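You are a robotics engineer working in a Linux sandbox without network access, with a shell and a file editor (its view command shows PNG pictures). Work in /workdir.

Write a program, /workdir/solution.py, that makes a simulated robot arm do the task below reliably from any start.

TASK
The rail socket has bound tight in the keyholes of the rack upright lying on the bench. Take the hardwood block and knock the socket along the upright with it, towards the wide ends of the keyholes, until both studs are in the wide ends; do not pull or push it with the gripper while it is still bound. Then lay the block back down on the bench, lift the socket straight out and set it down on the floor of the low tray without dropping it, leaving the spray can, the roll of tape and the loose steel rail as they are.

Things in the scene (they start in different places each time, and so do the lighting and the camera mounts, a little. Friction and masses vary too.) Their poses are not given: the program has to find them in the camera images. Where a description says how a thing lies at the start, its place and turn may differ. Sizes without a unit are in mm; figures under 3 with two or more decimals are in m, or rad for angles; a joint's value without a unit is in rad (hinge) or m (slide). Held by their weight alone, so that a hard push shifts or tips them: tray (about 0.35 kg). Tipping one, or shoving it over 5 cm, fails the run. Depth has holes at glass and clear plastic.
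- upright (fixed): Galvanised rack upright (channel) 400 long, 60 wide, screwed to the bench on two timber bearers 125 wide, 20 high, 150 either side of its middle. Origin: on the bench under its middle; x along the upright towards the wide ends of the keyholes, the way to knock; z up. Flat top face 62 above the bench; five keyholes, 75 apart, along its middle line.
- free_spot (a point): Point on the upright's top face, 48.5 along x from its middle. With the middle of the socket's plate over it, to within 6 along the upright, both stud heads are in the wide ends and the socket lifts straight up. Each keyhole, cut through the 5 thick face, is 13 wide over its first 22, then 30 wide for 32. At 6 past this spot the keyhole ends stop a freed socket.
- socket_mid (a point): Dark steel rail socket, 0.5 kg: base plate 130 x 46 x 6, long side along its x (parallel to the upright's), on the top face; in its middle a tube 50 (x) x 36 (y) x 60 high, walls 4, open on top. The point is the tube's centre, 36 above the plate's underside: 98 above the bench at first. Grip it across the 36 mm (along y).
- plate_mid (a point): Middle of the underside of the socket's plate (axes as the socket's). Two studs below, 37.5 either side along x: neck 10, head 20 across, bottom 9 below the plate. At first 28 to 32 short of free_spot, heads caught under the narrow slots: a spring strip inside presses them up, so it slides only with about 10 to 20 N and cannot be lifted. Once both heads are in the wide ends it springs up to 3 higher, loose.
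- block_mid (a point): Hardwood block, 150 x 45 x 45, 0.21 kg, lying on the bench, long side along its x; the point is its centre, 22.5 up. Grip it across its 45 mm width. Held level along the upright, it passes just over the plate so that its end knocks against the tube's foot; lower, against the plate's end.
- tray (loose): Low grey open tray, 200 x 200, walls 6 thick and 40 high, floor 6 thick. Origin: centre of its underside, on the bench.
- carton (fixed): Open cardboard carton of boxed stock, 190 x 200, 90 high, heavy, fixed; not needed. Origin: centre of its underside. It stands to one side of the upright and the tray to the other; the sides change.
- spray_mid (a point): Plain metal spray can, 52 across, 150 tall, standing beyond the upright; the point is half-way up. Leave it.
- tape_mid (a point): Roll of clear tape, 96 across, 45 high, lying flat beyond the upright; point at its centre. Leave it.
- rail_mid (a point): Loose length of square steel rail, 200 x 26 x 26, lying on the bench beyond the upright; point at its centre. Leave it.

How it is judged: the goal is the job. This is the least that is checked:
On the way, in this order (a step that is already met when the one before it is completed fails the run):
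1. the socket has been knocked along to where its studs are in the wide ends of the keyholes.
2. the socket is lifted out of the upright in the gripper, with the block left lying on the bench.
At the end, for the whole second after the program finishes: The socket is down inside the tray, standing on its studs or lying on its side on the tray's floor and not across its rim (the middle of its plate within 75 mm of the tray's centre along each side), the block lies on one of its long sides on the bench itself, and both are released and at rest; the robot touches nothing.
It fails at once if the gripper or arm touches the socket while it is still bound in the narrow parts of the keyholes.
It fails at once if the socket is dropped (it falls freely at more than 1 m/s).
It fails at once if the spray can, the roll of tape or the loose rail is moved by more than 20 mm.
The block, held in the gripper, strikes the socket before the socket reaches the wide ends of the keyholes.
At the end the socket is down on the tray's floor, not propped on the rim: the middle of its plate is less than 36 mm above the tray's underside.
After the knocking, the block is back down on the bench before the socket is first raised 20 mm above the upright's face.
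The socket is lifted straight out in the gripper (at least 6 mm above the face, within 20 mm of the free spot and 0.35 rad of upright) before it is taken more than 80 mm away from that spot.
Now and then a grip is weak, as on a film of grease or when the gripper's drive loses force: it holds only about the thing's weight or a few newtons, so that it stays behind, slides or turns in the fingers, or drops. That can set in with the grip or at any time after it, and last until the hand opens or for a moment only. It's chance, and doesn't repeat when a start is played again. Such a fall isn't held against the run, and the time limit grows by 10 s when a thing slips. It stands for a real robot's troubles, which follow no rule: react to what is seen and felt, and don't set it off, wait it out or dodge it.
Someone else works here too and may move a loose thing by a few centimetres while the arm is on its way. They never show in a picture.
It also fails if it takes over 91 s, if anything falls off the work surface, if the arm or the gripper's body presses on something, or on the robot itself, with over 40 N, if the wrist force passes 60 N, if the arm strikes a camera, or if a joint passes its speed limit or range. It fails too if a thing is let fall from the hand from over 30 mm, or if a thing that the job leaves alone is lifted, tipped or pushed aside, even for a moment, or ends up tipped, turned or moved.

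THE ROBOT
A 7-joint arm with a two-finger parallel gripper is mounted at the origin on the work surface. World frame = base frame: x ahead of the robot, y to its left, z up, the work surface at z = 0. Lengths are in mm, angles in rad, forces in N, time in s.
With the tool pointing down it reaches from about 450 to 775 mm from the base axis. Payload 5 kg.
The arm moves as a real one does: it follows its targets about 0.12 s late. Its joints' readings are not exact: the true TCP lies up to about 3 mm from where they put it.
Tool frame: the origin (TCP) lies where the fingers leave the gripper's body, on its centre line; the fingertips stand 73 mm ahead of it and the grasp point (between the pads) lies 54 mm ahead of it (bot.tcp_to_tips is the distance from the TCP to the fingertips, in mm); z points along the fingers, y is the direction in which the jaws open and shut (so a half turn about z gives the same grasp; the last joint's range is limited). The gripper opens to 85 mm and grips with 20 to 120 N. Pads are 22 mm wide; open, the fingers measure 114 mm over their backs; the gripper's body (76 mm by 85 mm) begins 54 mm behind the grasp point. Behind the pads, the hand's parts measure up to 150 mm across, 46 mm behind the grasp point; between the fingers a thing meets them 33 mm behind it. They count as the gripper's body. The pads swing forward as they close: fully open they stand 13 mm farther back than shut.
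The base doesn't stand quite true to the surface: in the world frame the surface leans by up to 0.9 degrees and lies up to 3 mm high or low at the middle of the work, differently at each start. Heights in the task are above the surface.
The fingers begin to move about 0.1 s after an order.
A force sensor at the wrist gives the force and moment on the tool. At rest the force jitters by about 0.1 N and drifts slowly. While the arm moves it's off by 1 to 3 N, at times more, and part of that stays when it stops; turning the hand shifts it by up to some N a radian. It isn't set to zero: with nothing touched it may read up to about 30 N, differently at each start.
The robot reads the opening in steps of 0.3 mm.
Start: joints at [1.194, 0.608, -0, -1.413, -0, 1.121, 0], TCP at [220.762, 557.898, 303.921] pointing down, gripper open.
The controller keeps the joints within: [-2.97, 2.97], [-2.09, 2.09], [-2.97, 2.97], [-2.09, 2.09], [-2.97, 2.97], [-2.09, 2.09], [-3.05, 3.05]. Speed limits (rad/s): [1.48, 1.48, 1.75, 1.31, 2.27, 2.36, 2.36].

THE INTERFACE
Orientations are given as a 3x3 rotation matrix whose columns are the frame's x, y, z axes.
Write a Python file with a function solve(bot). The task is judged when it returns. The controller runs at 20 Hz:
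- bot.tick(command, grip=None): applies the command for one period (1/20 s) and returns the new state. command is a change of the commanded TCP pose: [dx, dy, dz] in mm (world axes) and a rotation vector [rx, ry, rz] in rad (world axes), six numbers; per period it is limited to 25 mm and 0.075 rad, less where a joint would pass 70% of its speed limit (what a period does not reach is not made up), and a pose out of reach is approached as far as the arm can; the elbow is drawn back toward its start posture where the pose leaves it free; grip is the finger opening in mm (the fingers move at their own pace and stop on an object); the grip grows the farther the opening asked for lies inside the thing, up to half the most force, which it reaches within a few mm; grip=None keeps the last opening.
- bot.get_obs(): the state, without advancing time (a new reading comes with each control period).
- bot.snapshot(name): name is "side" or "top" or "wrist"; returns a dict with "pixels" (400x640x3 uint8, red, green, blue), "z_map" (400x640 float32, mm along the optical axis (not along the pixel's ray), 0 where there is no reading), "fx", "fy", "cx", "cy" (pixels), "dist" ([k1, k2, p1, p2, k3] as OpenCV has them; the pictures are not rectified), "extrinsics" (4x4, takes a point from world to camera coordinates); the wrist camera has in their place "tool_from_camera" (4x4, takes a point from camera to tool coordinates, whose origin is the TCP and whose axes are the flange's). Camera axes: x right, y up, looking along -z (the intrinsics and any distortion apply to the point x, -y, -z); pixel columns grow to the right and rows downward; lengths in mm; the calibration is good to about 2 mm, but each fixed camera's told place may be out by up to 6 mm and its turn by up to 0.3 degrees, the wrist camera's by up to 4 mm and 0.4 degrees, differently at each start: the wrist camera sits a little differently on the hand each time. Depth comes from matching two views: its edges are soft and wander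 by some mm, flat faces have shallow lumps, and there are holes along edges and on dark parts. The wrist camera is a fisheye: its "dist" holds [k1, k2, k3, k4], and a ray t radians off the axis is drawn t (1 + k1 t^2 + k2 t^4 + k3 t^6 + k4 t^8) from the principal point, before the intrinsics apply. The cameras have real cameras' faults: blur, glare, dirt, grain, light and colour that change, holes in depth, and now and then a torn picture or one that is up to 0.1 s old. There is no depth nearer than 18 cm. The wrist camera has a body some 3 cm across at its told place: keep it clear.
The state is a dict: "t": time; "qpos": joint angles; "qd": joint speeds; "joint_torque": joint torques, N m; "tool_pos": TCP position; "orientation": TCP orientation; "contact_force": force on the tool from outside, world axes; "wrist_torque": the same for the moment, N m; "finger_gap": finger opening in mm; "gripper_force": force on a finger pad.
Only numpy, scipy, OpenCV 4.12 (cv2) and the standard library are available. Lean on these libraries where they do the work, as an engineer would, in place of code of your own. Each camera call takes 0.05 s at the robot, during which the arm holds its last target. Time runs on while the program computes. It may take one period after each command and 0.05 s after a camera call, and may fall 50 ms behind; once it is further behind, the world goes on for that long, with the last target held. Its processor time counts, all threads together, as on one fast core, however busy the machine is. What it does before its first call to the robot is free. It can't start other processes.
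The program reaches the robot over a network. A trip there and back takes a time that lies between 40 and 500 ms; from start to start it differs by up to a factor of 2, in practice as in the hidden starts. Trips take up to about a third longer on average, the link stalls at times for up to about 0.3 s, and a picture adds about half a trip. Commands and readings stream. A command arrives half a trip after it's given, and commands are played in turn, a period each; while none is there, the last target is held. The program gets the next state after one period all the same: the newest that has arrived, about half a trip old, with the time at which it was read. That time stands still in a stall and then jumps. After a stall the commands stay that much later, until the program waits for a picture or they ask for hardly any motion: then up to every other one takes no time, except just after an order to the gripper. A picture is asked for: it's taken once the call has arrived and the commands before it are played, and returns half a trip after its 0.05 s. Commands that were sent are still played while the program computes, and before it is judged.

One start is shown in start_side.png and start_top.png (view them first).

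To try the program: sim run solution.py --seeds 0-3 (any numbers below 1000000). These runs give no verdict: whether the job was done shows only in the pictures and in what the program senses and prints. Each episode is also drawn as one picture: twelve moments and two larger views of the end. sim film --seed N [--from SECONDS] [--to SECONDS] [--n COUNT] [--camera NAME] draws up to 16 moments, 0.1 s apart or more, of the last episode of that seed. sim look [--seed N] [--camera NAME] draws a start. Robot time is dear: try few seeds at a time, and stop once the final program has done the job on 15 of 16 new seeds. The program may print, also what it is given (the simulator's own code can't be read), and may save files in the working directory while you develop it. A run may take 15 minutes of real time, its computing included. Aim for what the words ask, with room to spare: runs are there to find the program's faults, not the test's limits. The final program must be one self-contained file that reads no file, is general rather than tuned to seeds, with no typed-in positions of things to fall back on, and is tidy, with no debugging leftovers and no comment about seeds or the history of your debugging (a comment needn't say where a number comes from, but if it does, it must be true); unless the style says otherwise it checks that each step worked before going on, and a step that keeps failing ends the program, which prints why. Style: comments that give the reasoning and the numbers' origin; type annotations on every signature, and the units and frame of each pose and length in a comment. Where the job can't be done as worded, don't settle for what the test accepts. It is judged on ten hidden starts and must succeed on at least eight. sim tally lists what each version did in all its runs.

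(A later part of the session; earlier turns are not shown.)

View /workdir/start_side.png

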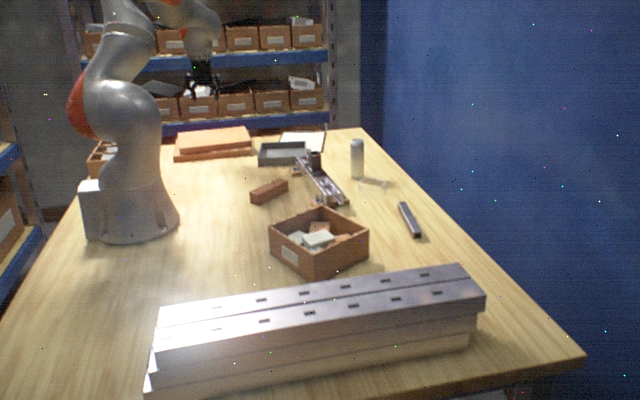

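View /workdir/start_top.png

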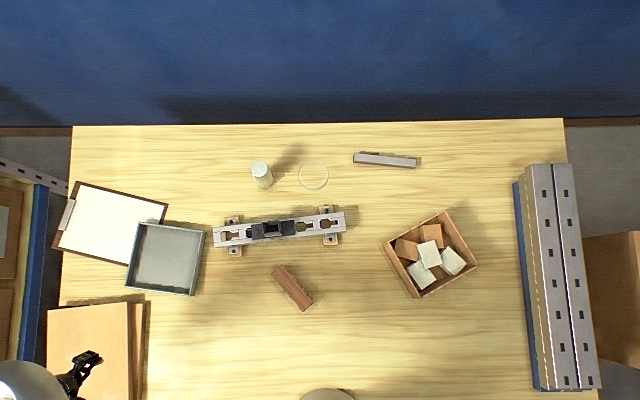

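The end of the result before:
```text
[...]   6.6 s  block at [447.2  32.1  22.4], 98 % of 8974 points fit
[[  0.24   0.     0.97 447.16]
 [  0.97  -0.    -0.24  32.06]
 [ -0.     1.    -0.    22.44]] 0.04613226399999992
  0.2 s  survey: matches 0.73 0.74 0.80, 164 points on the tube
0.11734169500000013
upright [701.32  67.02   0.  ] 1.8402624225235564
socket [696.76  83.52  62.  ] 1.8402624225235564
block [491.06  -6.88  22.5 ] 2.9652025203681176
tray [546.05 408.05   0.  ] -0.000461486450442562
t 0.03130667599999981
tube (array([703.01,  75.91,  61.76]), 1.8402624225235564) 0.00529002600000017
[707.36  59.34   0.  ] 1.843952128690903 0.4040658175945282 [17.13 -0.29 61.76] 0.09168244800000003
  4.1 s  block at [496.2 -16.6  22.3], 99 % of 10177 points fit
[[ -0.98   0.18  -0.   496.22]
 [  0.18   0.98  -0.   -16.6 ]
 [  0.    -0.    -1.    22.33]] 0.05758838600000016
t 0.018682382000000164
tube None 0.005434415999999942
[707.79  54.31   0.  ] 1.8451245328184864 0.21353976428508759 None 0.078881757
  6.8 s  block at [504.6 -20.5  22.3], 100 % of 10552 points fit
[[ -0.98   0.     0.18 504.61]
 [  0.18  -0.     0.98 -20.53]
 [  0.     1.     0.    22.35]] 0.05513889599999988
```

```bash
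cd /workdir; cat solution.py wrap.txt > dev.py; sim run dev.py --seeds 1-2
```

```text
seed 1: stopped at 26.77 s: the force at the wrist passed 60 N (26.77 s, 0.32 s of it while the program computed)
  peaks (forces smoothed over 0.04 s; joint_speed as a share of its limit): {'wrist_N': 60.95, 'joint_speed': 0.57}
  printed:
      0.2 s  survey: matches 0.73 0.74 0.80, 164 points on the tube
      6.6 s  camera error [1.  1.5] mm; upright matches 0.68; socket 30.9 mm short
      9.2 s  block at [495.6 -17.4  22.8], 98 % of 9806 points fit
     17.4 s  knock to 20.6 mm short, 5 N
     18.6 s  knock to 10.3 mm short, 5 N
     19.8 s  knock to 0.0 mm short, 4 N
seed 2: stopped at 10.13 s: the force at the wrist passed 60 N (10.13 s, 0.31 s of it while the program computed)
  peaks (forces smoothed over 0.04 s; joint_speed as a share of its limit): {'wrist_N': 77.16, 'joint_speed': 0.55}; upsets: ['block was moved 19 mm at 8.7 s']
  printed:
      0.1 s  survey: matches 0.79 0.73 0.74, 157 points on the tube
      6.4 s  camera error [ 3.5 -1. ] mm; upright matches 0.69; socket 29.4 mm short
      8.1 s  block at [443.2  28.7  22.7], 98 % of 9890 points fit
seed 1 drawn, picture: /workdir/pics/film_4_1.png
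seed 2 drawn, picture: /workdir/pics/film_4_2.png
2 run
```

View /workdir/pics/film_4_1.png

View /workdir/pics/film_4_2.png

```bash
cd /workdir; ls data
```

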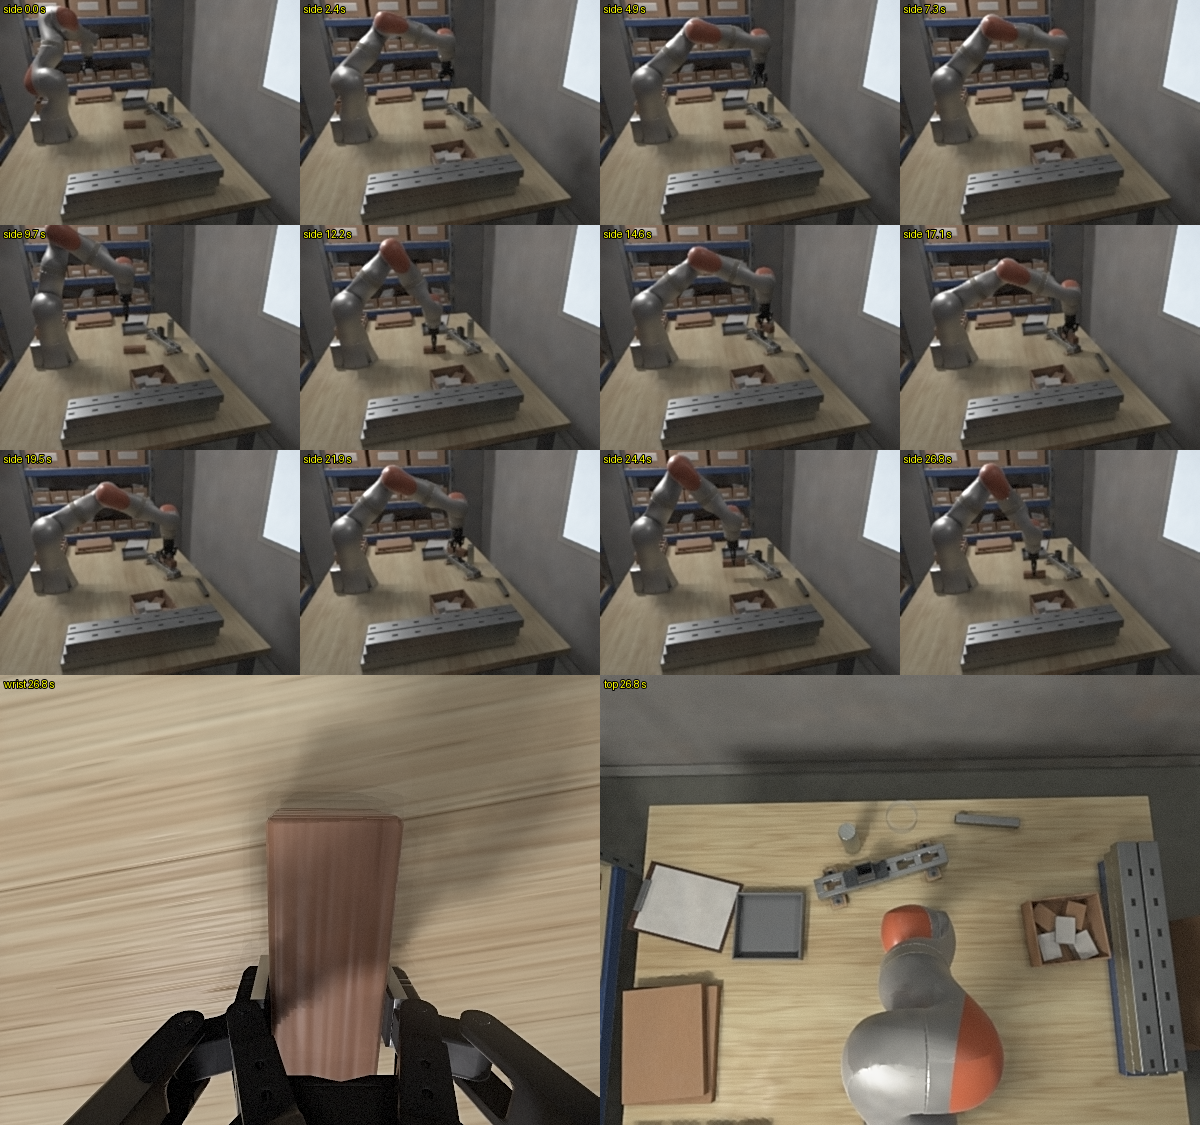

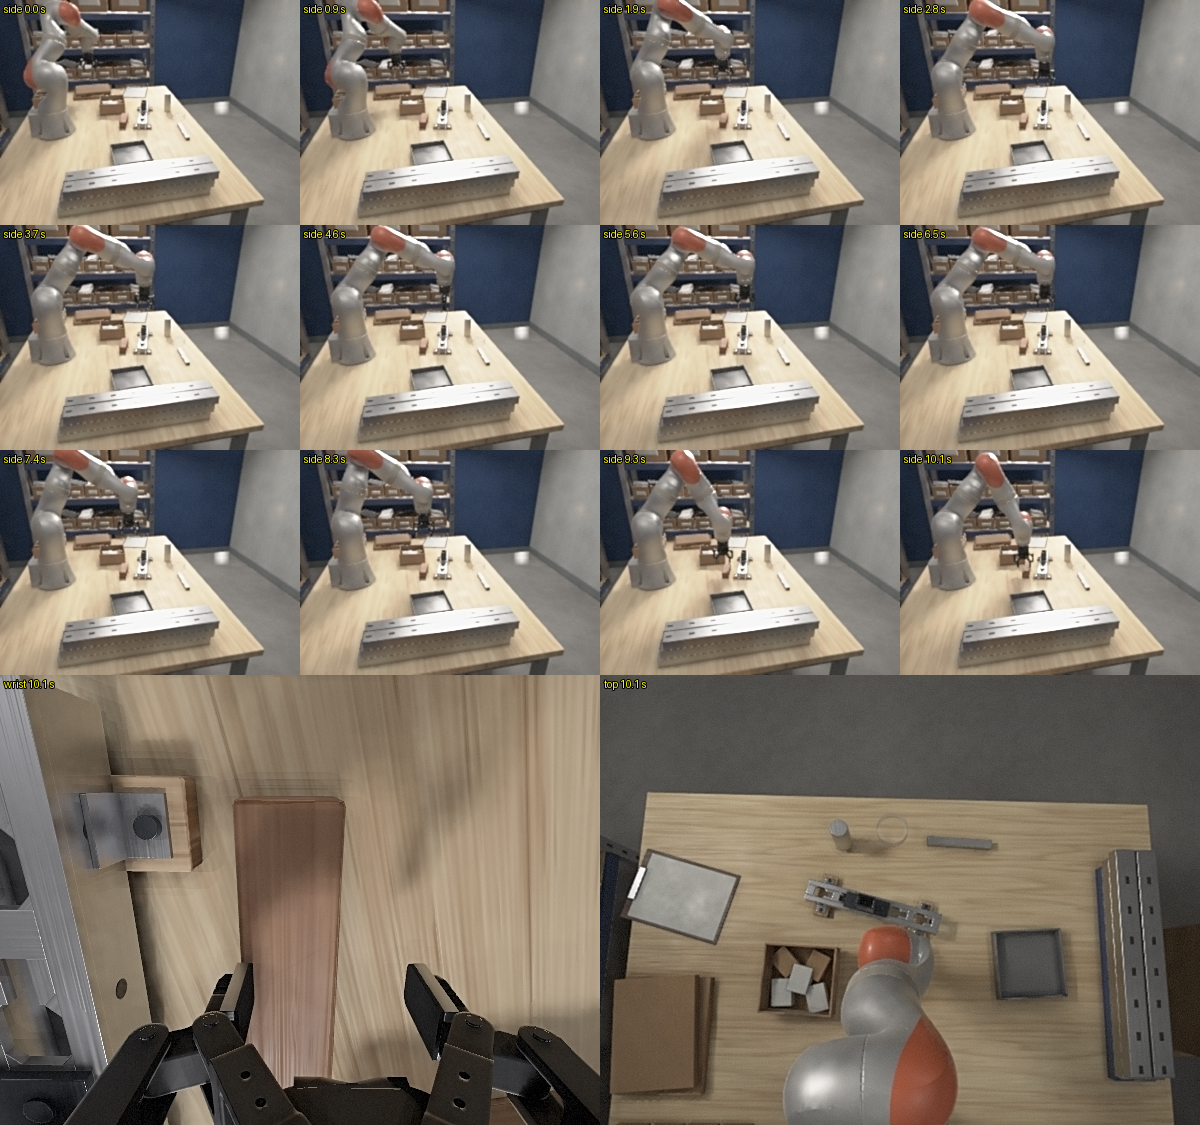

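```text
p_1799213678540.pkl
p_1799213679087.pkl
```

```bash
cd /workdir; cat > wrap.txt <<'E'

# ---- development recorder (not part of the solution) ----
import pickle as _pk, time as _tm, traceback as _tb
class _Rec:
    def __init__(s,b):
        s.b=b; s.tcp_to_tips=b.tcp_to_tips
        f='data/r_%d.pkl'%(int(_tm.time()*1000)%10**8); print(f); s.f=open(f,'wb')
    def w(s,*x): _pk.dump(x,s.f); s.f.flush()
    def get_obs(s): o=s.b.get_obs(); s.w('obs',o); return o
    def tick(s,c,grip=None): o=s.b.tick(c,grip); s.w('tick',np.array(c),grip,o); return o
    def snapshot(s,n): r=s.b.snapshot(n); s.w('snap',n,r); return r
_solve=solve
def solve(bot):
    try: _solve(_Rec(bot))
    except Exception: print(_tb.format_exc())
E
cat > lg.py <<'E'
import pickle,sys,numpy as np
np.set_printoptions(precision=1,suppress=True,linewidth=200,floatmode='fixed')
def load(f):
    L=[];h=open(f,'rb')
    while True:
        try: L.append(pickle.load(h))
        except Exception: return L
if __name__=='__main__':
    L=load(sys.argv[1]); a,b=map(float,sys.argv[2:4]); p=np.array(L[0][1]['tool_pos'],float)
    for e in L:
        if e[0]=='tick':
            p=p+e[1][:3]; o=e[3]
            if a<=o['t']<=b: print('%.2f'%o['t'],'cmd',p,'pos',o['tool_pos'],'F',o['contact_force'],'M',o['wrist_torque']*100,'gap %.1f gf %.1f'%(o['finger_gap'],o['gripper_force']),'' if e[2] is None else e[2])
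E
cat solution.py wrap.txt > dev.py; sim run dev.py --seeds 1; f=$(ls -t data/r_*|head -1); python3 lg.py $f 10.8 13.2; echo; python3 lg.py $f 16.3 20.5; echo; python3 lg.py $f 25.5 28
```

```text
seed 1: stopped at 26.87 s: the force at the wrist passed 60 N (26.87 s, 0.31 s of it while the program computed)
  peaks (forces smoothed over 0.04 s; joint_speed as a share of its limit): {'wrist_N': 62.48, 'joint_speed': 0.58}
  printed:
    data/r_14187897.pkl
      0.2 s  survey: matches 0.73 0.74 0.80, 164 points on the tube
      6.7 s  camera error [1.  1.5] mm; upright matches 0.69; socket 30.5 mm short
      9.3 s  block at [494.7 -17.9  22.8], 98 % of 9818 points fit
     17.5 s  knock to 20.4 mm short, 4 N
     18.7 s  knock to 10.2 mm short, 5 N
     19.9 s  knock to 0.0 mm short, 4 N
seed 1 drawn, picture: /workdir/pics/film_5_1.png
1 run
10.82 cmd [496.1 -17.3 131.8] pos [496.2 -17.3 138.3] F [ -3.6 -11.7  -5.4] M [ -1.4   9.0 -20.7] gap 71.1 gf 0.0 
10.87 cmd [496.1 -17.4 128.5] pos [496.2 -17.3 137.9] F [ -3.9 -11.8  -5.2] M [ -1.9   8.4 -20.2] gap 71.1 gf 0.0 
10.92 cmd [496.0 -17.4 124.6] pos [496.2 -17.3 137.0] F [ -3.3 -11.7  -4.9] M [ -1.1   9.3 -20.4] gap 71.1 gf 0.0 
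10.97 cmd [496.0 -17.4 120.6] pos [496.2 -17.3 135.6] F [ -3.5 -11.7  -4.3] M [ -2.2   8.1 -20.1] gap 71.1 gf 0.0 
11.02 cmd [495.9 -17.4 116.7] pos [496.2 -17.3 133.5] F [ -3.8 -12.1  -4.7] M [ -1.6   8.4 -19.8] gap 71.1 gf 0.0 
11.07 cmd [495.9 -17.4 112.8] pos [496.2 -17.4 130.8] F [ -4.4 -11.8  -4.4] M [ -2.0   8.6 -20.0] gap 71.1 gf 0.0 
11.12 cmd [495.8 -17.5 108.8] pos [496.1 -17.4 127.5] F [ -3.3 -12.1  -4.9] M [ -1.0   9.7 -20.2] gap 71.1 gf 0.0 
11.17 cmd [495.8 -17.5 104.9] pos [496.1 -17.4 123.8] F [ -3.6 -12.2  -5.2] M [ -2.2   8.6 -20.9] gap 71.1 gf 0.0 
11.22 cmd [495.8 -17.5 101.0] pos [496.0 -17.4 120.0] F [ -3.6 -11.5  -5.1] M [ -2.1   9.4 -21.2] gap 71.1 gf 0.0 
11.27 cmd [495.7 -17.5  97.1] pos [496.0 -17.4 116.1] F [ -3.2 -12.0  -5.4] M [ -1.1   8.8 -20.5] gap 71.1 gf 0.0 
11.32 cmd [495.7 -17.5  93.1] pos [495.9 -17.5 112.2] F [ -3.7 -10.1  -5.0] M [ -2.2   8.4 -20.0] gap 71.1 gf 0.0 
11.37 cmd [495.6 -17.6  89.9] pos [495.9 -17.5 108.3] F [ -3.0 -11.5  -4.8] M [ -1.8   7.9 -20.2] gap 71.1 gf 0.0 
11.42 cmd [495.6 -17.6  87.2] pos [495.8 -17.5 104.4] F [ -3.0 -11.7  -6.3] M [ -2.0   8.6 -20.9] gap 71.1 gf 0.0 
11.47 cmd [495.6 -17.6  85.3] pos [495.8 -17.5 100.4] F [ -2.8 -12.3  -6.1] M [ -1.8   7.8 -20.2] gap 71.1 gf 0.0 
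11.52 cmd [495.6 -17.6  84.0] pos [495.7 -17.5  96.6] F [ -3.3 -12.7  -6.0] M [ -1.7   8.4 -20.4] gap 71.1 gf 0.0 
11.57 cmd [495.6 -17.6  83.3] pos [495.7 -17.6  93.0] F [ -3.8 -12.3  -6.3] M [ -1.5   8.7 -19.9] gap 71.1 gf 0.0 
11.62 cmd [495.6 -17.6  83.3] pos [495.6 -17.6  89.9] F [ -4.6 -12.2  -6.3] M [ -2.0   9.2 -21.4] gap 71.1 gf 0.0 
11.67 cmd [495.6 -17.6  83.3] pos [495.6 -17.6  87.4] F [ -4.2 -12.8  -6.4] M [ -1.8   8.9 -20.2] gap 71.1 gf 0.0 
11.72 cmd [495.6 -17.6  83.3] pos [495.5 -17.6  85.6] F [ -3.5 -12.8  -5.9] M [ -2.1   9.0 -20.6] gap 71.1 gf 0.0 
11.77 cmd [495.6 -17.6  83.3] pos [495.5 -17.6  84.4] F [ -3.5 -11.9  -5.9] M [ -2.0   9.1 -20.7] gap 71.1 gf 0.0 
11.82 cmd [495.6 -17.6  83.3] pos [495.5 -17.6  83.8] F [ -3.6 -12.0  -5.9] M [ -1.7   8.9 -20.9] gap 71.1 gf 0.0 
11.87 cmd [495.6 -17.6  83.3] pos [495.5 -17.6  83.5] F [ -3.8 -12.1  -5.5] M [ -2.0   8.6 -20.8] gap 71.1 gf 0.0 33.0
11.91 cmd [495.6 -17.6  83.3] pos [495.5 -17.6  83.4] F [ -3.7 -12.1  -5.4] M [ -1.3   9.2 -20.9] gap 71.1 gf 0.0 
11.97 cmd [495.6 -17.6  83.3] pos [495.5 -17.6  83.3] F [ -3.5 -12.3  -5.5] M [ -1.4   9.0 -20.8] gap 71.1 gf 0.0 
12.02 cmd [495.6 -17.6  83.3] pos [495.6 -17.6  83.3] F [ -3.5 -12.2  -5.5] M [ -1.5   8.6 -20.8] gap 71.1 gf 0.0 
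12.07 cmd [495.6 -17.6  83.3] pos [495.6 -17.6  83.3] F [ -3.5 -12.5  -5.7] M [ -1.9   8.2 -20.1] gap 69.6 gf 0.0 
12.12 cmd [495.6 -17.6  83.3] pos [495.6 -17.6  83.3] F [ -3.6 -12.2  -5.5] M [ -2.0   9.2 -20.6] gap 62.8 gf 0.0 
12.17 cmd [495.6 -17.6  83.3] pos [495.6 -17.6  83.3] F [ -3.7 -12.3  -5.6] M [ -2.3   8.8 -20.4] gap 55.5 gf 0.0 
12.22 cmd [495.6 -17.6  83.3] pos [495.6 -17.6  83.3] F [ -3.5 -12.2  -5.6] M [ -1.6   9.0 -20.7] gap 48.1 gf 0.0 
12.27 cmd [495.6 -17.6  83.3] pos [495.7 -17.6  83.5] F [ -5.7 -12.3   7.5] M [ 18.9  52.0 -11.0] gap 44.3 gf 58.9 
12.32 cmd [495.6 -17.6  83.3] pos [495.6 -17.6  83.5] F [ -6.0 -12.3   6.8] M [21.7 56.4 -9.5] gap 44.3 gf 60.2 
12.37 cmd [495.6 -17.6  83.3] pos [495.6 -17.6  83.5] F [ -6.0 -12.3   6.7] M [21.2 55.8 -9.1] gap 44.3 gf 60.2 
12.42 cmd [495.6 -17.6  83.3] pos [495.6 -17.6  83.5] F [ -5.9 -12.6   6.9] M [21.6 56.4 -9.5] gap 44.3 gf 60.2 
12.47 cmd [495.6 -17.6  85.3] pos [495.6 -17.6  83.5] F [ -5.9 -12.3   6.9] M [ 21.6  55.8 -10.5] gap 44.3 gf 60.2 
12.52 cmd [495.6 -17.6  89.2] pos [495.6 -17.6  83.5] F [ -6.0 -12.3   6.9] M [21.4 56.1 -9.9] gap 44.3 gf 60.2 
12.57 cmd [495.7 -17.6  95.1] pos [495.6 -17.6  83.5] F [ -5.9 -12.4   6.8] M [21.5 55.8 -9.6] gap 44.3 gf 60.2 
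12.62 cmd [495.8 -17.6 102.9] pos [495.6 -17.6  83.7] F [ -3.1 -12.2  -8.0] M [ -0.2   6.1 -21.2] gap 44.3 gf 61.1 
12.67 cmd [495.9 -17.6 112.7] pos [495.5 -17.6  84.6] F [ -3.6 -12.2  -8.4] M [ -1.5   9.4 -20.7] gap 44.3 gf 61.2 
12.72 cmd [496.0 -17.6 124.5] pos [495.4 -17.6  87.1] F [ -4.4 -12.8  -8.4] M [ -1.7   9.2 -20.3] gap 44.3 gf 61.2 
12.77 cmd [496.1 -17.5 136.3] pos [495.5 -17.6  91.4] F [ -4.5 -13.0  -8.8] M [ -0.7   9.9 -20.2] gap 44.3 gf 61.2 
12.82 cmd [496.2 -17.5 148.0] pos [495.5 -17.5  97.6] F [ -3.1 -11.9  -9.5] M [ -1.2   9.2 -19.8] gap 44.3 gf 61.2 
12.87 cmd [496.4 -17.5 159.8] pos [495.7 -17.5 105.8] F [ -2.8 -12.3 -10.3] M [ -1.6   9.4 -19.8] gap 44.3 gf 61.2 
12.92 cmd [496.5 -17.5 171.6] pos [495.8 -17.5 115.7] F [ -2.3 -11.6  -7.5] M [ -1.4   9.5 -20.1] gap 44.3 gf 61.2 
12.96 cmd [496.6 -17.5 183.3] pos [496.0 -17.5 124.8] F [ -2.9 -11.0  -7.0] M [ -0.7   8.5 -19.8] gap 44.3 gf 61.2 
13.02 cmd [496.7 -17.5 195.1] pos [496.2 -17.5 138.1] F [ -4.5 -12.9  -7.8] M [ -1.5   8.8 -20.1] gap 44.3 gf 61.2 
13.07 cmd [496.9 -17.5 206.9] pos [496.4 -17.5 149.7] F [ -3.7 -11.8  -7.7] M [ -1.2   9.1 -19.5] gap 44.3 gf 61.2 
13.12 cmd [497.0 -17.4 216.7] pos [496.6 -17.5 161.4] F [ -3.8 -10.3  -7.0] M [ -1.1   9.5 -20.9] gap 44.3 gf 61.2 
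13.17 cmd [497.1 -17.4 224.5] pos [496.7 -17.5 173.2] F [ -3.6 -10.6  -6.4] M [ -0.8   9.1 -20.9] gap 44.3 gf 61.2 

16.32 cmd [737.7 -46.6 173.6] pos [737.9 -46.5 189.2] F [-4.3 -7.0 -7.5] M [ 5.8  0.8 -7.6] gap 44.3 gf 61.3 
16.36 cmd [737.7 -46.6 170.7] pos [737.8 -46.5 186.7] F [-5.2 -7.3 -7.8] M [ 5.2  0.8 -7.8] gap 44.3 gf 61.3 
16.42 cmd [737.7 -46.6 167.7] pos [737.8 -46.5 183.3] F [-5.1 -7.5 -7.9] M [ 4.3  1.3 -7.8] gap 44.3 gf 61.3 
16.47 cmd [737.6 -46.6 164.8] pos [737.8 -46.5 180.4] F [-5.1 -7.4 -8.7] M [ 5.6  0.4 -7.5] gap 44.3 gf 61.3 
16.52 cmd [737.6 -46.6 162.3] pos [737.7 -46.5 177.4] F [-5.6 -7.6 -7.9] M [ 5.1  1.0 -7.5] gap 44.3 gf 61.3 
16.57 cmd [737.6 -46.6 160.4] pos [737.7 -46.6 174.5] F [-5.5 -7.5 -8.2] M [ 5.9  1.1 -7.8] gap 44.3 gf 61.3 
16.62 cmd [737.6 -46.6 158.9] pos [737.7 -46.6 171.6] F [-4.3 -7.5 -7.7] M [ 5.8  1.0 -8.1] gap 44.3 gf 61.3 
16.67 cmd [737.6 -46.6 157.9] pos [737.6 -46.6 168.6] F [-5.0 -8.1 -7.6] M [ 5.6  0.7 -8.5] gap 44.3 gf 61.3 
16.72 cmd [737.6 -46.6 157.4] pos [737.6 -46.6 165.8] F [-5.1 -7.3 -8.1] M [ 6.0  1.6 -7.6] gap 44.3 gf 61.3 
16.77 cmd [737.6 -46.6 157.4] pos [737.5 -46.6 163.3] F [-4.8 -7.7 -8.1] M [ 6.4  1.1 -7.8] gap 44.3 gf 61.3 
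16.82 cmd [737.6 -46.6 157.4] pos [737.5 -46.6 161.2] F [-5.1 -7.2 -8.6] M [ 5.9  1.5 -8.2] gap 44.3 gf 61.3 
16.85 cmd [737.6 -46.6 157.4] pos [737.5 -46.6 160.1] F [-4.6 -7.4 -8.6] M [ 5.2  1.6 -7.1] gap 44.3 gf 61.3 
16.92 cmd [737.6 -46.6 157.4] pos [737.5 -46.6 158.5] F [-4.5 -7.7 -8.0] M [ 5.2  0.3 -7.6] gap 44.3 gf 61.3 
16.97 cmd [737.6 -46.6 157.4] pos [737.5 -46.6 157.8] F [-5.0 -7.8 -7.7] M [ 6.1  1.0 -8.5] gap 44.3 gf 61.3 
17.00 cmd [734.4 -35.3 157.5] pos [737.5 -46.6 157.6] F [-5.0 -7.5 -7.7] M [ 5.3  1.0 -8.4] gap 44.3 gf 61.3 
17.07 cmd [731.2 -24.0 157.5] pos [737.5 -46.6 157.4] F [-5.1 -7.6 -7.9] M [ 5.0  1.1 -8.4] gap 44.3 gf 61.3 
17.12 cmd [728.1 -12.7 157.5] pos [737.5 -46.6 157.3] F [-4.9 -7.6 -7.8] M [ 5.0  1.3 -8.0] gap 44.3 gf 61.3 
17.16 cmd [728.1 -12.7 157.5] pos [737.5 -46.5 157.3] F [-4.2 -8.2 -7.4] M [ 0.3 -3.9 -7.9] gap 44.3 gf 61.3 
17.22 cmd [728.1 -12.7 157.5] pos [736.6 -43.8 157.2] F [ -3.7 -12.1  -8.7] M [-27.0  -7.1  -7.3] gap 44.3 gf 61.3 
17.27 cmd [728.1 -12.7 157.5] pos [734.6 -36.8 157.2] F [ -4.5 -11.4  -9.0] M [-11.7  -3.3  -8.2] gap 44.3 gf 61.3 
17.32 cmd [728.1 -12.7 157.5] pos [732.1 -27.2 157.3] F [-4.7 -7.2 -9.4] M [14.3  4.6 -7.8] gap 44.3 gf 61.3 
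17.37 cmd [728.1 -12.7 157.5] pos [730.0 -19.2 157.4] F [-3.8 -7.7 -8.9] M [-13.7 -22.2  -2.3] gap 44.3 gf 61.5 
17.42 cmd [728.1 -12.7 157.5] pos [729.0 -15.4 157.5] F [ -4.2 -10.4  -9.1] M [-76.6 -27.0  -8.3] gap 44.3 gf 61.4 
17.47 cmd [728.1 -12.7 157.5] pos [728.5 -14.0 157.5] F [ -3.1 -11.5  -8.0] M [-85.1 -34.2  -9.2] gap 44.3 gf 61.4 
17.52 cmd [728.5 -14.0 157.5] pos [728.3 -13.4 157.5] F [ -2.9 -12.0  -7.6] M [-86.1 -33.7  -8.8] gap 44.3 gf 61.4 
17.57 cmd [729.2 -16.7 157.5] pos [728.2 -13.3 157.5] F [ -3.3 -12.3  -7.3] M [-87.0 -34.2  -8.6] gap 44.3 gf 61.4 
17.62 cmd [730.3 -20.7 157.5] pos [728.2 -13.2 157.5] F [ -3.4 -12.1  -7.3] M [-86.9 -30.2  -8.5] gap 44.3 gf 61.4 
17.67 cmd [731.5 -24.7 157.5] pos [728.2 -13.2 157.5] F [ -3.6 -12.0  -7.2] M [-84.8 -28.6  -8.0] gap 44.3 gf 61.4 
17.72 cmd [732.6 -28.7 157.5] pos [728.2 -13.3 157.5] F [-5.0 -6.4 -8.0] M [11.8  3.3 -8.3] gap 44.3 gf 61.4 
17.77 cmd [733.7 -32.8 157.5] pos [728.5 -14.2 157.4] F [-5.7 -6.2 -7.8] M [14.4  3.9 -8.0] gap 44.3 gf 61.4 
17.82 cmd [734.4 -35.4 157.5] pos [729.1 -16.5 157.4] F [-5.0 -6.3 -8.6] M [12.4  2.2 -7.4] gap 44.3 gf 61.4 
17.87 cmd [734.8 -36.8 157.5] pos [730.0 -19.7 157.4] F [-4.0 -6.9 -7.4] M [ 8.8  1.7 -8.2] gap 44.3 gf 61.4 
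17.91 cmd [734.8 -36.8 157.5] pos [730.9 -22.8 157.4] F [-4.8 -6.9 -8.2] M [ 6.5  0.8 -7.6] gap 44.3 gf 61.4 
17.97 cmd [734.8 -36.8 157.5] pos [732.2 -27.3 157.4] F [-4.2 -7.2 -8.1] M [ 4.6  0.1 -7.0] gap 44.3 gf 61.4 
18.02 cmd [734.8 -36.8 157.5] pos [733.2 -31.0 157.4] F [-4.8 -7.9 -7.8] M [ 0.5 -0.4 -8.4] gap 44.3 gf 61.4 
18.07 cmd [734.8 -36.8 157.5] pos [733.9 -33.8 157.3] F [-4.0 -7.9 -7.4] M [-0.7 -0.7 -8.0] gap 44.3 gf 61.4 
18.12 cmd [734.8 -36.8 157.5] pos [734.4 -35.5 157.3] F [-4.1 -8.6 -7.6] M [-1.3 -0.4 -7.0] gap 44.3 gf 61.4 
18.17 cmd [734.8 -36.8 157.5] pos [734.6 -36.3 157.3] F [-4.8 -8.0 -7.6] M [ 2.5 -0.4 -7.8] gap 44.3 gf 61.4 
18.22 cmd [731.7 -25.5 157.5] pos [734.7 -36.6 157.3] F [-4.6 -7.8 -7.4] M [ 3.8  0.5 -7.5] gap 44.3 gf 61.4 
18.27 cmd [728.5 -14.2 157.5] pos [734.7 -36.7 157.3] F [-4.6 -7.8 -7.7] M [ 4.8  1.0 -7.2] gap 44.3 gf 61.4 
18.32 cmd [725.3  -2.9 157.5] pos [734.7 -36.7 157.3] F [-4.8 -7.7 -7.8] M [ 5.4  1.0 -7.2] gap 44.3 gf 61.4 
18.36 cmd [725.3  -2.9 157.5] pos [734.8 -36.7 157.3] F [-4.1 -8.4 -7.6] M [ 0.2 -4.5 -7.9] gap 44.3 gf 61.4 
18.42 cmd [725.3  -2.9 157.5] pos [733.8 -34.0 157.3] F [ -3.6 -12.8  -7.7] M [-26.8  -5.9  -8.1] gap 44.3 gf 61.4 
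18.47 cmd [725.3  -2.9 157.5] pos [731.9 -26.9 157.3] F [ -4.1 -10.0  -7.0] M [-11.2  -3.3  -7.1] gap 44.3 gf 61.4 
18.52 cmd [725.3  -2.9 157.5] pos [729.3 -17.4 157.3] F [-5.8 -6.0 -6.7] M [14.0  4.5 -7.8] gap 44.3 gf 61.4 
18.57 cmd [725.3  -2.9 157.5] pos [727.3  -9.5 157.4] F [-4.1 -7.4 -7.5] M [-41.7 -28.9  -2.5] gap 44.3 gf 61.5 
18.62 cmd [725.3  -2.9 157.5] pos [726.2  -5.6 157.5] F [-3.9 -9.5 -8.1] M [-73.7 -24.5  -7.5] gap 44.3 gf 61.4 
18.67 cmd [725.3  -2.9 157.5] pos [725.8  -4.1 157.5] F [ -3.2 -11.7  -7.3] M [-82.2 -31.5  -8.0] gap 44.3 gf 61.4 
18.72 cmd [725.7  -4.2 157.5] pos [725.6  -3.6 157.5] F [ -3.2 -12.2  -6.7] M [-84.2 -31.4  -7.5] gap 44.3 gf 61.5 
18.77 cmd [726.5  -6.9 157.5] pos [725.5  -3.4 157.5] F [ -3.1 -12.0  -6.7] M [-85.6 -30.0  -7.5] gap 44.3 gf 61.5 
18.82 cmd [727.6 -10.9 157.5] pos [725.4  -3.4 157.5] F [ -3.2 -12.5  -6.8] M [-87.0 -29.1  -7.4] gap 44.3 gf 61.5 
18.87 cmd [728.7 -14.9 157.5] pos [725.4  -3.4 157.5] F [ -3.2 -12.2  -6.5] M [-83.8 -26.1  -7.3] gap 44.3 gf 61.5 
18.92 cmd [729.8 -18.9 157.5] pos [725.4  -3.5 157.5] F [-5.0 -7.2 -7.8] M [11.5  3.3 -7.9] gap 44.3 gf 61.5 
18.97 cmd [731.0 -22.9 157.5] pos [725.7  -4.5 157.4] F [-5.2 -6.4 -8.1] M [14.2  4.2 -7.2] gap 44.3 gf 61.5 
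19.02 cmd [731.7 -25.6 157.5] pos [726.4  -6.7 157.4] F [-5.4 -6.6 -7.8] M [12.2  3.2 -7.8] gap 44.3 gf 61.5 
19.07 cmd [732.1 -27.0 157.5] pos [727.3  -9.9 157.4] F [-5.5 -7.5 -8.4] M [ 8.2  1.3 -8.2] gap 44.3 gf 61.5 
19.12 cmd [732.1 -27.0 157.5] pos [728.3 -13.6 157.4] F [-5.4 -7.8 -8.5] M [ 7.5  1.5 -8.1] gap 44.3 gf 61.5 
19.17 cmd [732.1 -27.0 157.5] pos [729.4 -17.5 157.4] F [-5.5 -8.8 -7.6] M [ 3.7  0.6 -8.1] gap 44.3 gf 61.5 
19.21 cmd [732.1 -27.0 157.5] pos [730.3 -20.6 157.4] F [-5.0 -8.5 -7.8] M [ 1.7 -0.2 -7.8] gap 44.3 gf 61.5 
19.27 cmd [732.1 -27.0 157.5] pos [731.2 -24.0 157.3] F [-4.0 -8.9 -8.3] M [-1.2 -1.4 -7.2] gap 44.3 gf 61.5 
19.32 cmd [732.1 -27.0 157.5] pos [731.6 -25.7 157.3] F [-4.2 -8.6 -8.0] M [-0.4 -0.0 -6.8] gap 44.3 gf 61.5 
19.37 cmd [732.1 -27.0 157.5] pos [731.8 -26.5 157.3] F [-4.5 -8.1 -8.0] M [ 3.1  0.4 -6.7] gap 44.3 gf 61.5 
19.42 cmd [728.9 -15.7 157.5] pos [731.9 -26.8 157.3] F [-4.5 -7.6 -8.1] M [ 4.8  0.8 -7.3] gap 44.3 gf 61.5 
19.47 cmd [725.8  -4.4 157.5] pos [732.0 -26.9 157.3] F [-4.8 -7.7 -8.0] M [ 5.0  0.8 -7.2] gap 44.3 gf 61.5 
19.52 cmd [722.6   6.9 157.5] pos [732.0 -26.9 157.3] F [-4.7 -7.6 -8.0] M [ 5.7  0.9 -7.8] gap 44.3 gf 61.5 
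19.57 cmd [722.6   6.9 157.5] pos [732.0 -26.7 157.3] F [-3.8 -9.6 -8.0] M [-7.9 -5.5 -7.7] gap 44.3 gf 61.5 
19.62 cmd [722.6   6.9 157.5] pos [731.1 -24.2 157.3] F [ -4.6 -12.2  -7.6] M [-27.2  -6.6  -7.3] gap 44.3 gf 61.5 
19.67 cmd [722.6   6.9 157.5] pos [729.1 -17.1 157.3] F [ -6.2 -10.7  -7.5] M [-10.3  -3.5  -7.4] gap 44.3 gf 61.5 
19.70 cmd [722.6   6.9 157.5] pos [727.5 -10.9 157.3] F [ -5.7 -10.3  -7.1] M [-3.4 -2.0 -8.0] gap 44.3 gf 61.5 
19.77 cmd [722.6   6.9 157.5] pos [724.5   0.3 157.4] F [-2.1 -7.1 -7.0] M [-21.6 -27.5  -5.4] gap 44.3 gf 61.6 
19.82 cmd [722.6   6.9 157.5] pos [723.4   4.4 157.5] F [-4.8 -5.7 -7.8] M [22.4  6.1 -8.0] gap 44.3 gf 61.6 
19.87 cmd [722.6   6.9 157.5] pos [722.9   6.0 157.5] F [ -3.2 -11.1  -7.8] M [-66.7 -24.9  -5.4] gap 44.3 gf 61.5 
19.92 cmd [723.0   5.6 157.5] pos [722.7   6.5 157.5] F [-4.4 -8.6 -7.6] M [-14.0  -7.9  -8.0] gap 44.3 gf 61.5 
19.97 cmd [723.7   2.9 157.5] pos [722.6   6.7 157.5] F [-4.3 -8.5 -7.6] M [-17.2  -6.9  -7.7] gap 44.3 gf 61.5 
20.02 cmd [724.8  -1.1 157.5] pos [722.6   6.8 157.5] F [-4.4 -8.9 -7.6] M [-18.1  -8.1  -7.9] gap 44.3 gf 61.5 
20.07 cmd [726.0  -5.1 157.5] pos [722.6   6.7 157.5] F [-4.8 -8.8 -7.5] M [-17.5  -6.2  -7.0] gap 44.3 gf 61.5 
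20.12 cmd [727.1  -9.1 157.5] pos [722.6   6.5 157.4] F [-5.3 -6.5 -8.0] M [12.5  2.4 -7.6] gap 44.3 gf 61.5 
20.17 cmd [728.2 -13.1 157.5] pos [723.0   5.4 157.4] F [-5.2 -6.2 -7.6] M [13.4  3.3 -7.9] gap 44.3 gf 61.5 
20.22 cmd [729.0 -15.8 157.5] pos [723.6   3.1 157.4] F [-5.7 -5.7 -7.5] M [12.2  3.0 -8.5] gap 44.3 gf 61.5 
20.27 cmd [729.3 -17.2 157.5] pos [724.5  -0.1 157.4] F [-3.9 -6.1 -8.2] M [ 8.8  1.4 -6.9] gap 44.3 gf 61.5 
20.32 cmd [729.3 -17.2 157.5] pos [725.6  -3.8 157.4] F [-5.1 -7.5 -8.3] M [ 7.2  0.5 -8.4] gap 44.3 gf 61.5 
20.37 cmd [729.3 -17.2 157.5] pos [726.7  -7.7 157.4] F [-4.8 -8.0 -7.5] M [ 4.2  0.6 -7.6] gap 44.3 gf 61.5 
20.42 cmd [729.3 -17.2 157.5] pos [727.7 -11.4 157.4] F [-4.3 -7.7 -8.6] M [ 0.5 -0.6 -7.4] gap 44.3 gf 61.5 
20.47 cmd [729.3 -17.2 157.5] pos [728.4 -14.2 157.4] F [-4.1 -8.8 -8.6] M [-1.3 -0.5 -7.5] gap 44.3 gf 61.5 

25.52 cmd [495.6 -17.8  92.9] pos [495.7 -17.8 107.4] F [ -3.8 -11.8  -8.8] M [ -2.4   9.1 -20.2] gap 44.3 gf 61.3 
25.57 cmd [495.6 -17.8  91.5] pos [495.7 -17.8 104.4] F [ -3.5 -11.8  -7.6] M [ -1.9   9.2 -20.1] gap 44.3 gf 61.3 
25.62 cmd [495.6 -17.8  90.5] pos [495.7 -17.8 101.4] F [ -3.3 -11.9  -8.1] M [ -1.9   9.1 -21.0] gap 44.3 gf 61.3 
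25.67 cmd [495.6 -17.8  90.0] pos [495.6 -17.8  98.6] F [ -3.1 -12.2  -8.3] M [ -2.2   8.5 -19.8] gap 44.3 gf 61.3 
25.71 cmd [495.6 -17.8  90.0] pos [495.6 -17.8  96.4] F [ -2.8 -12.5  -8.4] M [ -1.8   8.5 -19.4] gap 44.3 gf 61.3 
25.76 cmd [495.6 -17.8  90.0] pos [495.5 -17.8  94.2] F [ -3.7 -12.0  -8.6] M [ -2.3   8.6 -20.3] gap 44.3 gf 61.3 
25.82 cmd [495.6 -17.8  90.0] pos [495.5 -17.8  92.3] F [ -4.1 -11.6  -8.3] M [ -2.1   8.6 -20.7] gap 44.3 gf 61.3 
25.87 cmd [495.6 -17.8  90.0] pos [495.5 -17.8  91.1] F [ -3.5 -11.5  -8.4] M [ -2.4   9.4 -20.7] gap 44.3 gf 61.3 
25.92 cmd [495.6 -17.8  90.0] pos [495.5 -17.8  90.4] F [ -3.5 -11.8  -8.2] M [ -2.2   9.9 -20.4] gap 44.3 gf 61.3 
25.97 cmd [495.6 -17.8  89.8] pos [495.5 -17.8  90.1] F [ -3.5 -11.8  -7.8] M [ -2.0   8.9 -20.0] gap 44.3 gf 61.3 
26.02 cmd [495.6 -17.8  89.4] pos [495.5 -17.8  90.0] F [ -3.5 -12.0  -7.9] M [ -2.4   9.7 -20.0] gap 44.3 gf 61.3 
26.07 cmd [495.6 -17.8  88.8] pos [495.5 -17.8  89.9] F [ -3.4 -12.1  -7.8] M [ -2.2   8.5 -20.3] gap 44.3 gf 61.3 
26.12 cmd [495.6 -17.8  88.2] pos [495.5 -17.8  89.9] F [ -3.4 -12.2  -7.8] M [ -1.9   8.8 -20.6] gap 44.3 gf 61.3 
26.17 cmd [495.6 -17.8  87.6] pos [495.5 -17.8  89.9] F [ -3.5 -12.0  -7.8] M [ -2.4   9.1 -20.3] gap 44.3 gf 61.3 
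26.22 cmd [495.5 -17.8  87.0] pos [495.5 -17.8  89.7] F [ -3.3 -12.0  -7.7] M [ -1.8   9.7 -19.8] gap 44.3 gf 61.3 
26.27 cmd [495.5 -17.8  86.4] pos [495.5 -17.8  89.3] F [ -3.2 -12.3  -7.8] M [ -2.7   8.9 -20.9] gap 44.3 gf 61.3 
26.32 cmd [495.5 -17.8  85.8] pos [495.5 -17.8  88.8] F [ -3.0 -12.0  -7.8] M [ -1.7   9.1 -20.7] gap 44.3 gf 61.3 
26.35 cmd [495.5 -17.8  85.2] pos [495.5 -17.8  88.5] F [ -3.2 -12.3  -7.9] M [ -2.4   9.2 -20.1] gap 44.3 gf 61.3 
26.42 cmd [495.5 -17.8  84.6] pos [495.5 -17.8  87.7] F [ -3.8 -12.3  -8.0] M [ -2.8   9.9 -20.5] gap 44.3 gf 61.3 
26.46 cmd [495.5 -17.8  84.0] pos [495.5 -17.8  87.2] F [ -3.6 -11.9  -7.9] M [ -2.4   9.5 -20.0] gap 44.3 gf 61.3 
26.52 cmd [495.5 -17.8  83.4] pos [495.5 -17.8  86.5] F [ -3.3 -12.1  -7.9] M [ -2.2   9.4 -20.3] gap 44.3 gf 61.3 
26.57 cmd [495.5 -17.8  82.8] pos [495.5 -17.8  85.9] F [ -3.5 -11.9  -8.1] M [ -2.1   9.4 -20.6] gap 44.3 gf 61.3 
26.62 cmd [495.5 -17.8  82.2] pos [495.5 -17.8  85.3] F [ -3.4 -11.9  -8.1] M [ -2.3   8.9 -20.0] gap 44.3 gf 61.3 
26.67 cmd [495.5 -17.8  81.6] pos [495.5 -17.8  84.7] F [ -3.6 -12.1  -7.6] M [ -2.5   9.6 -20.6] gap 44.3 gf 61.3 
26.72 cmd [495.5 -17.8  81.0] pos [495.5 -17.8  84.1] F [ -3.9 -12.0  -7.7] M [ -2.3   8.9 -21.3] gap 44.3 gf 61.3 
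26.77 cmd [495.5 -17.8  80.4] pos [495.5 -17.8  83.5] F [ -4.6 -10.7   7.4] M [ 12.4  32.5 -18.1] gap 44.3 gf 63.5
```

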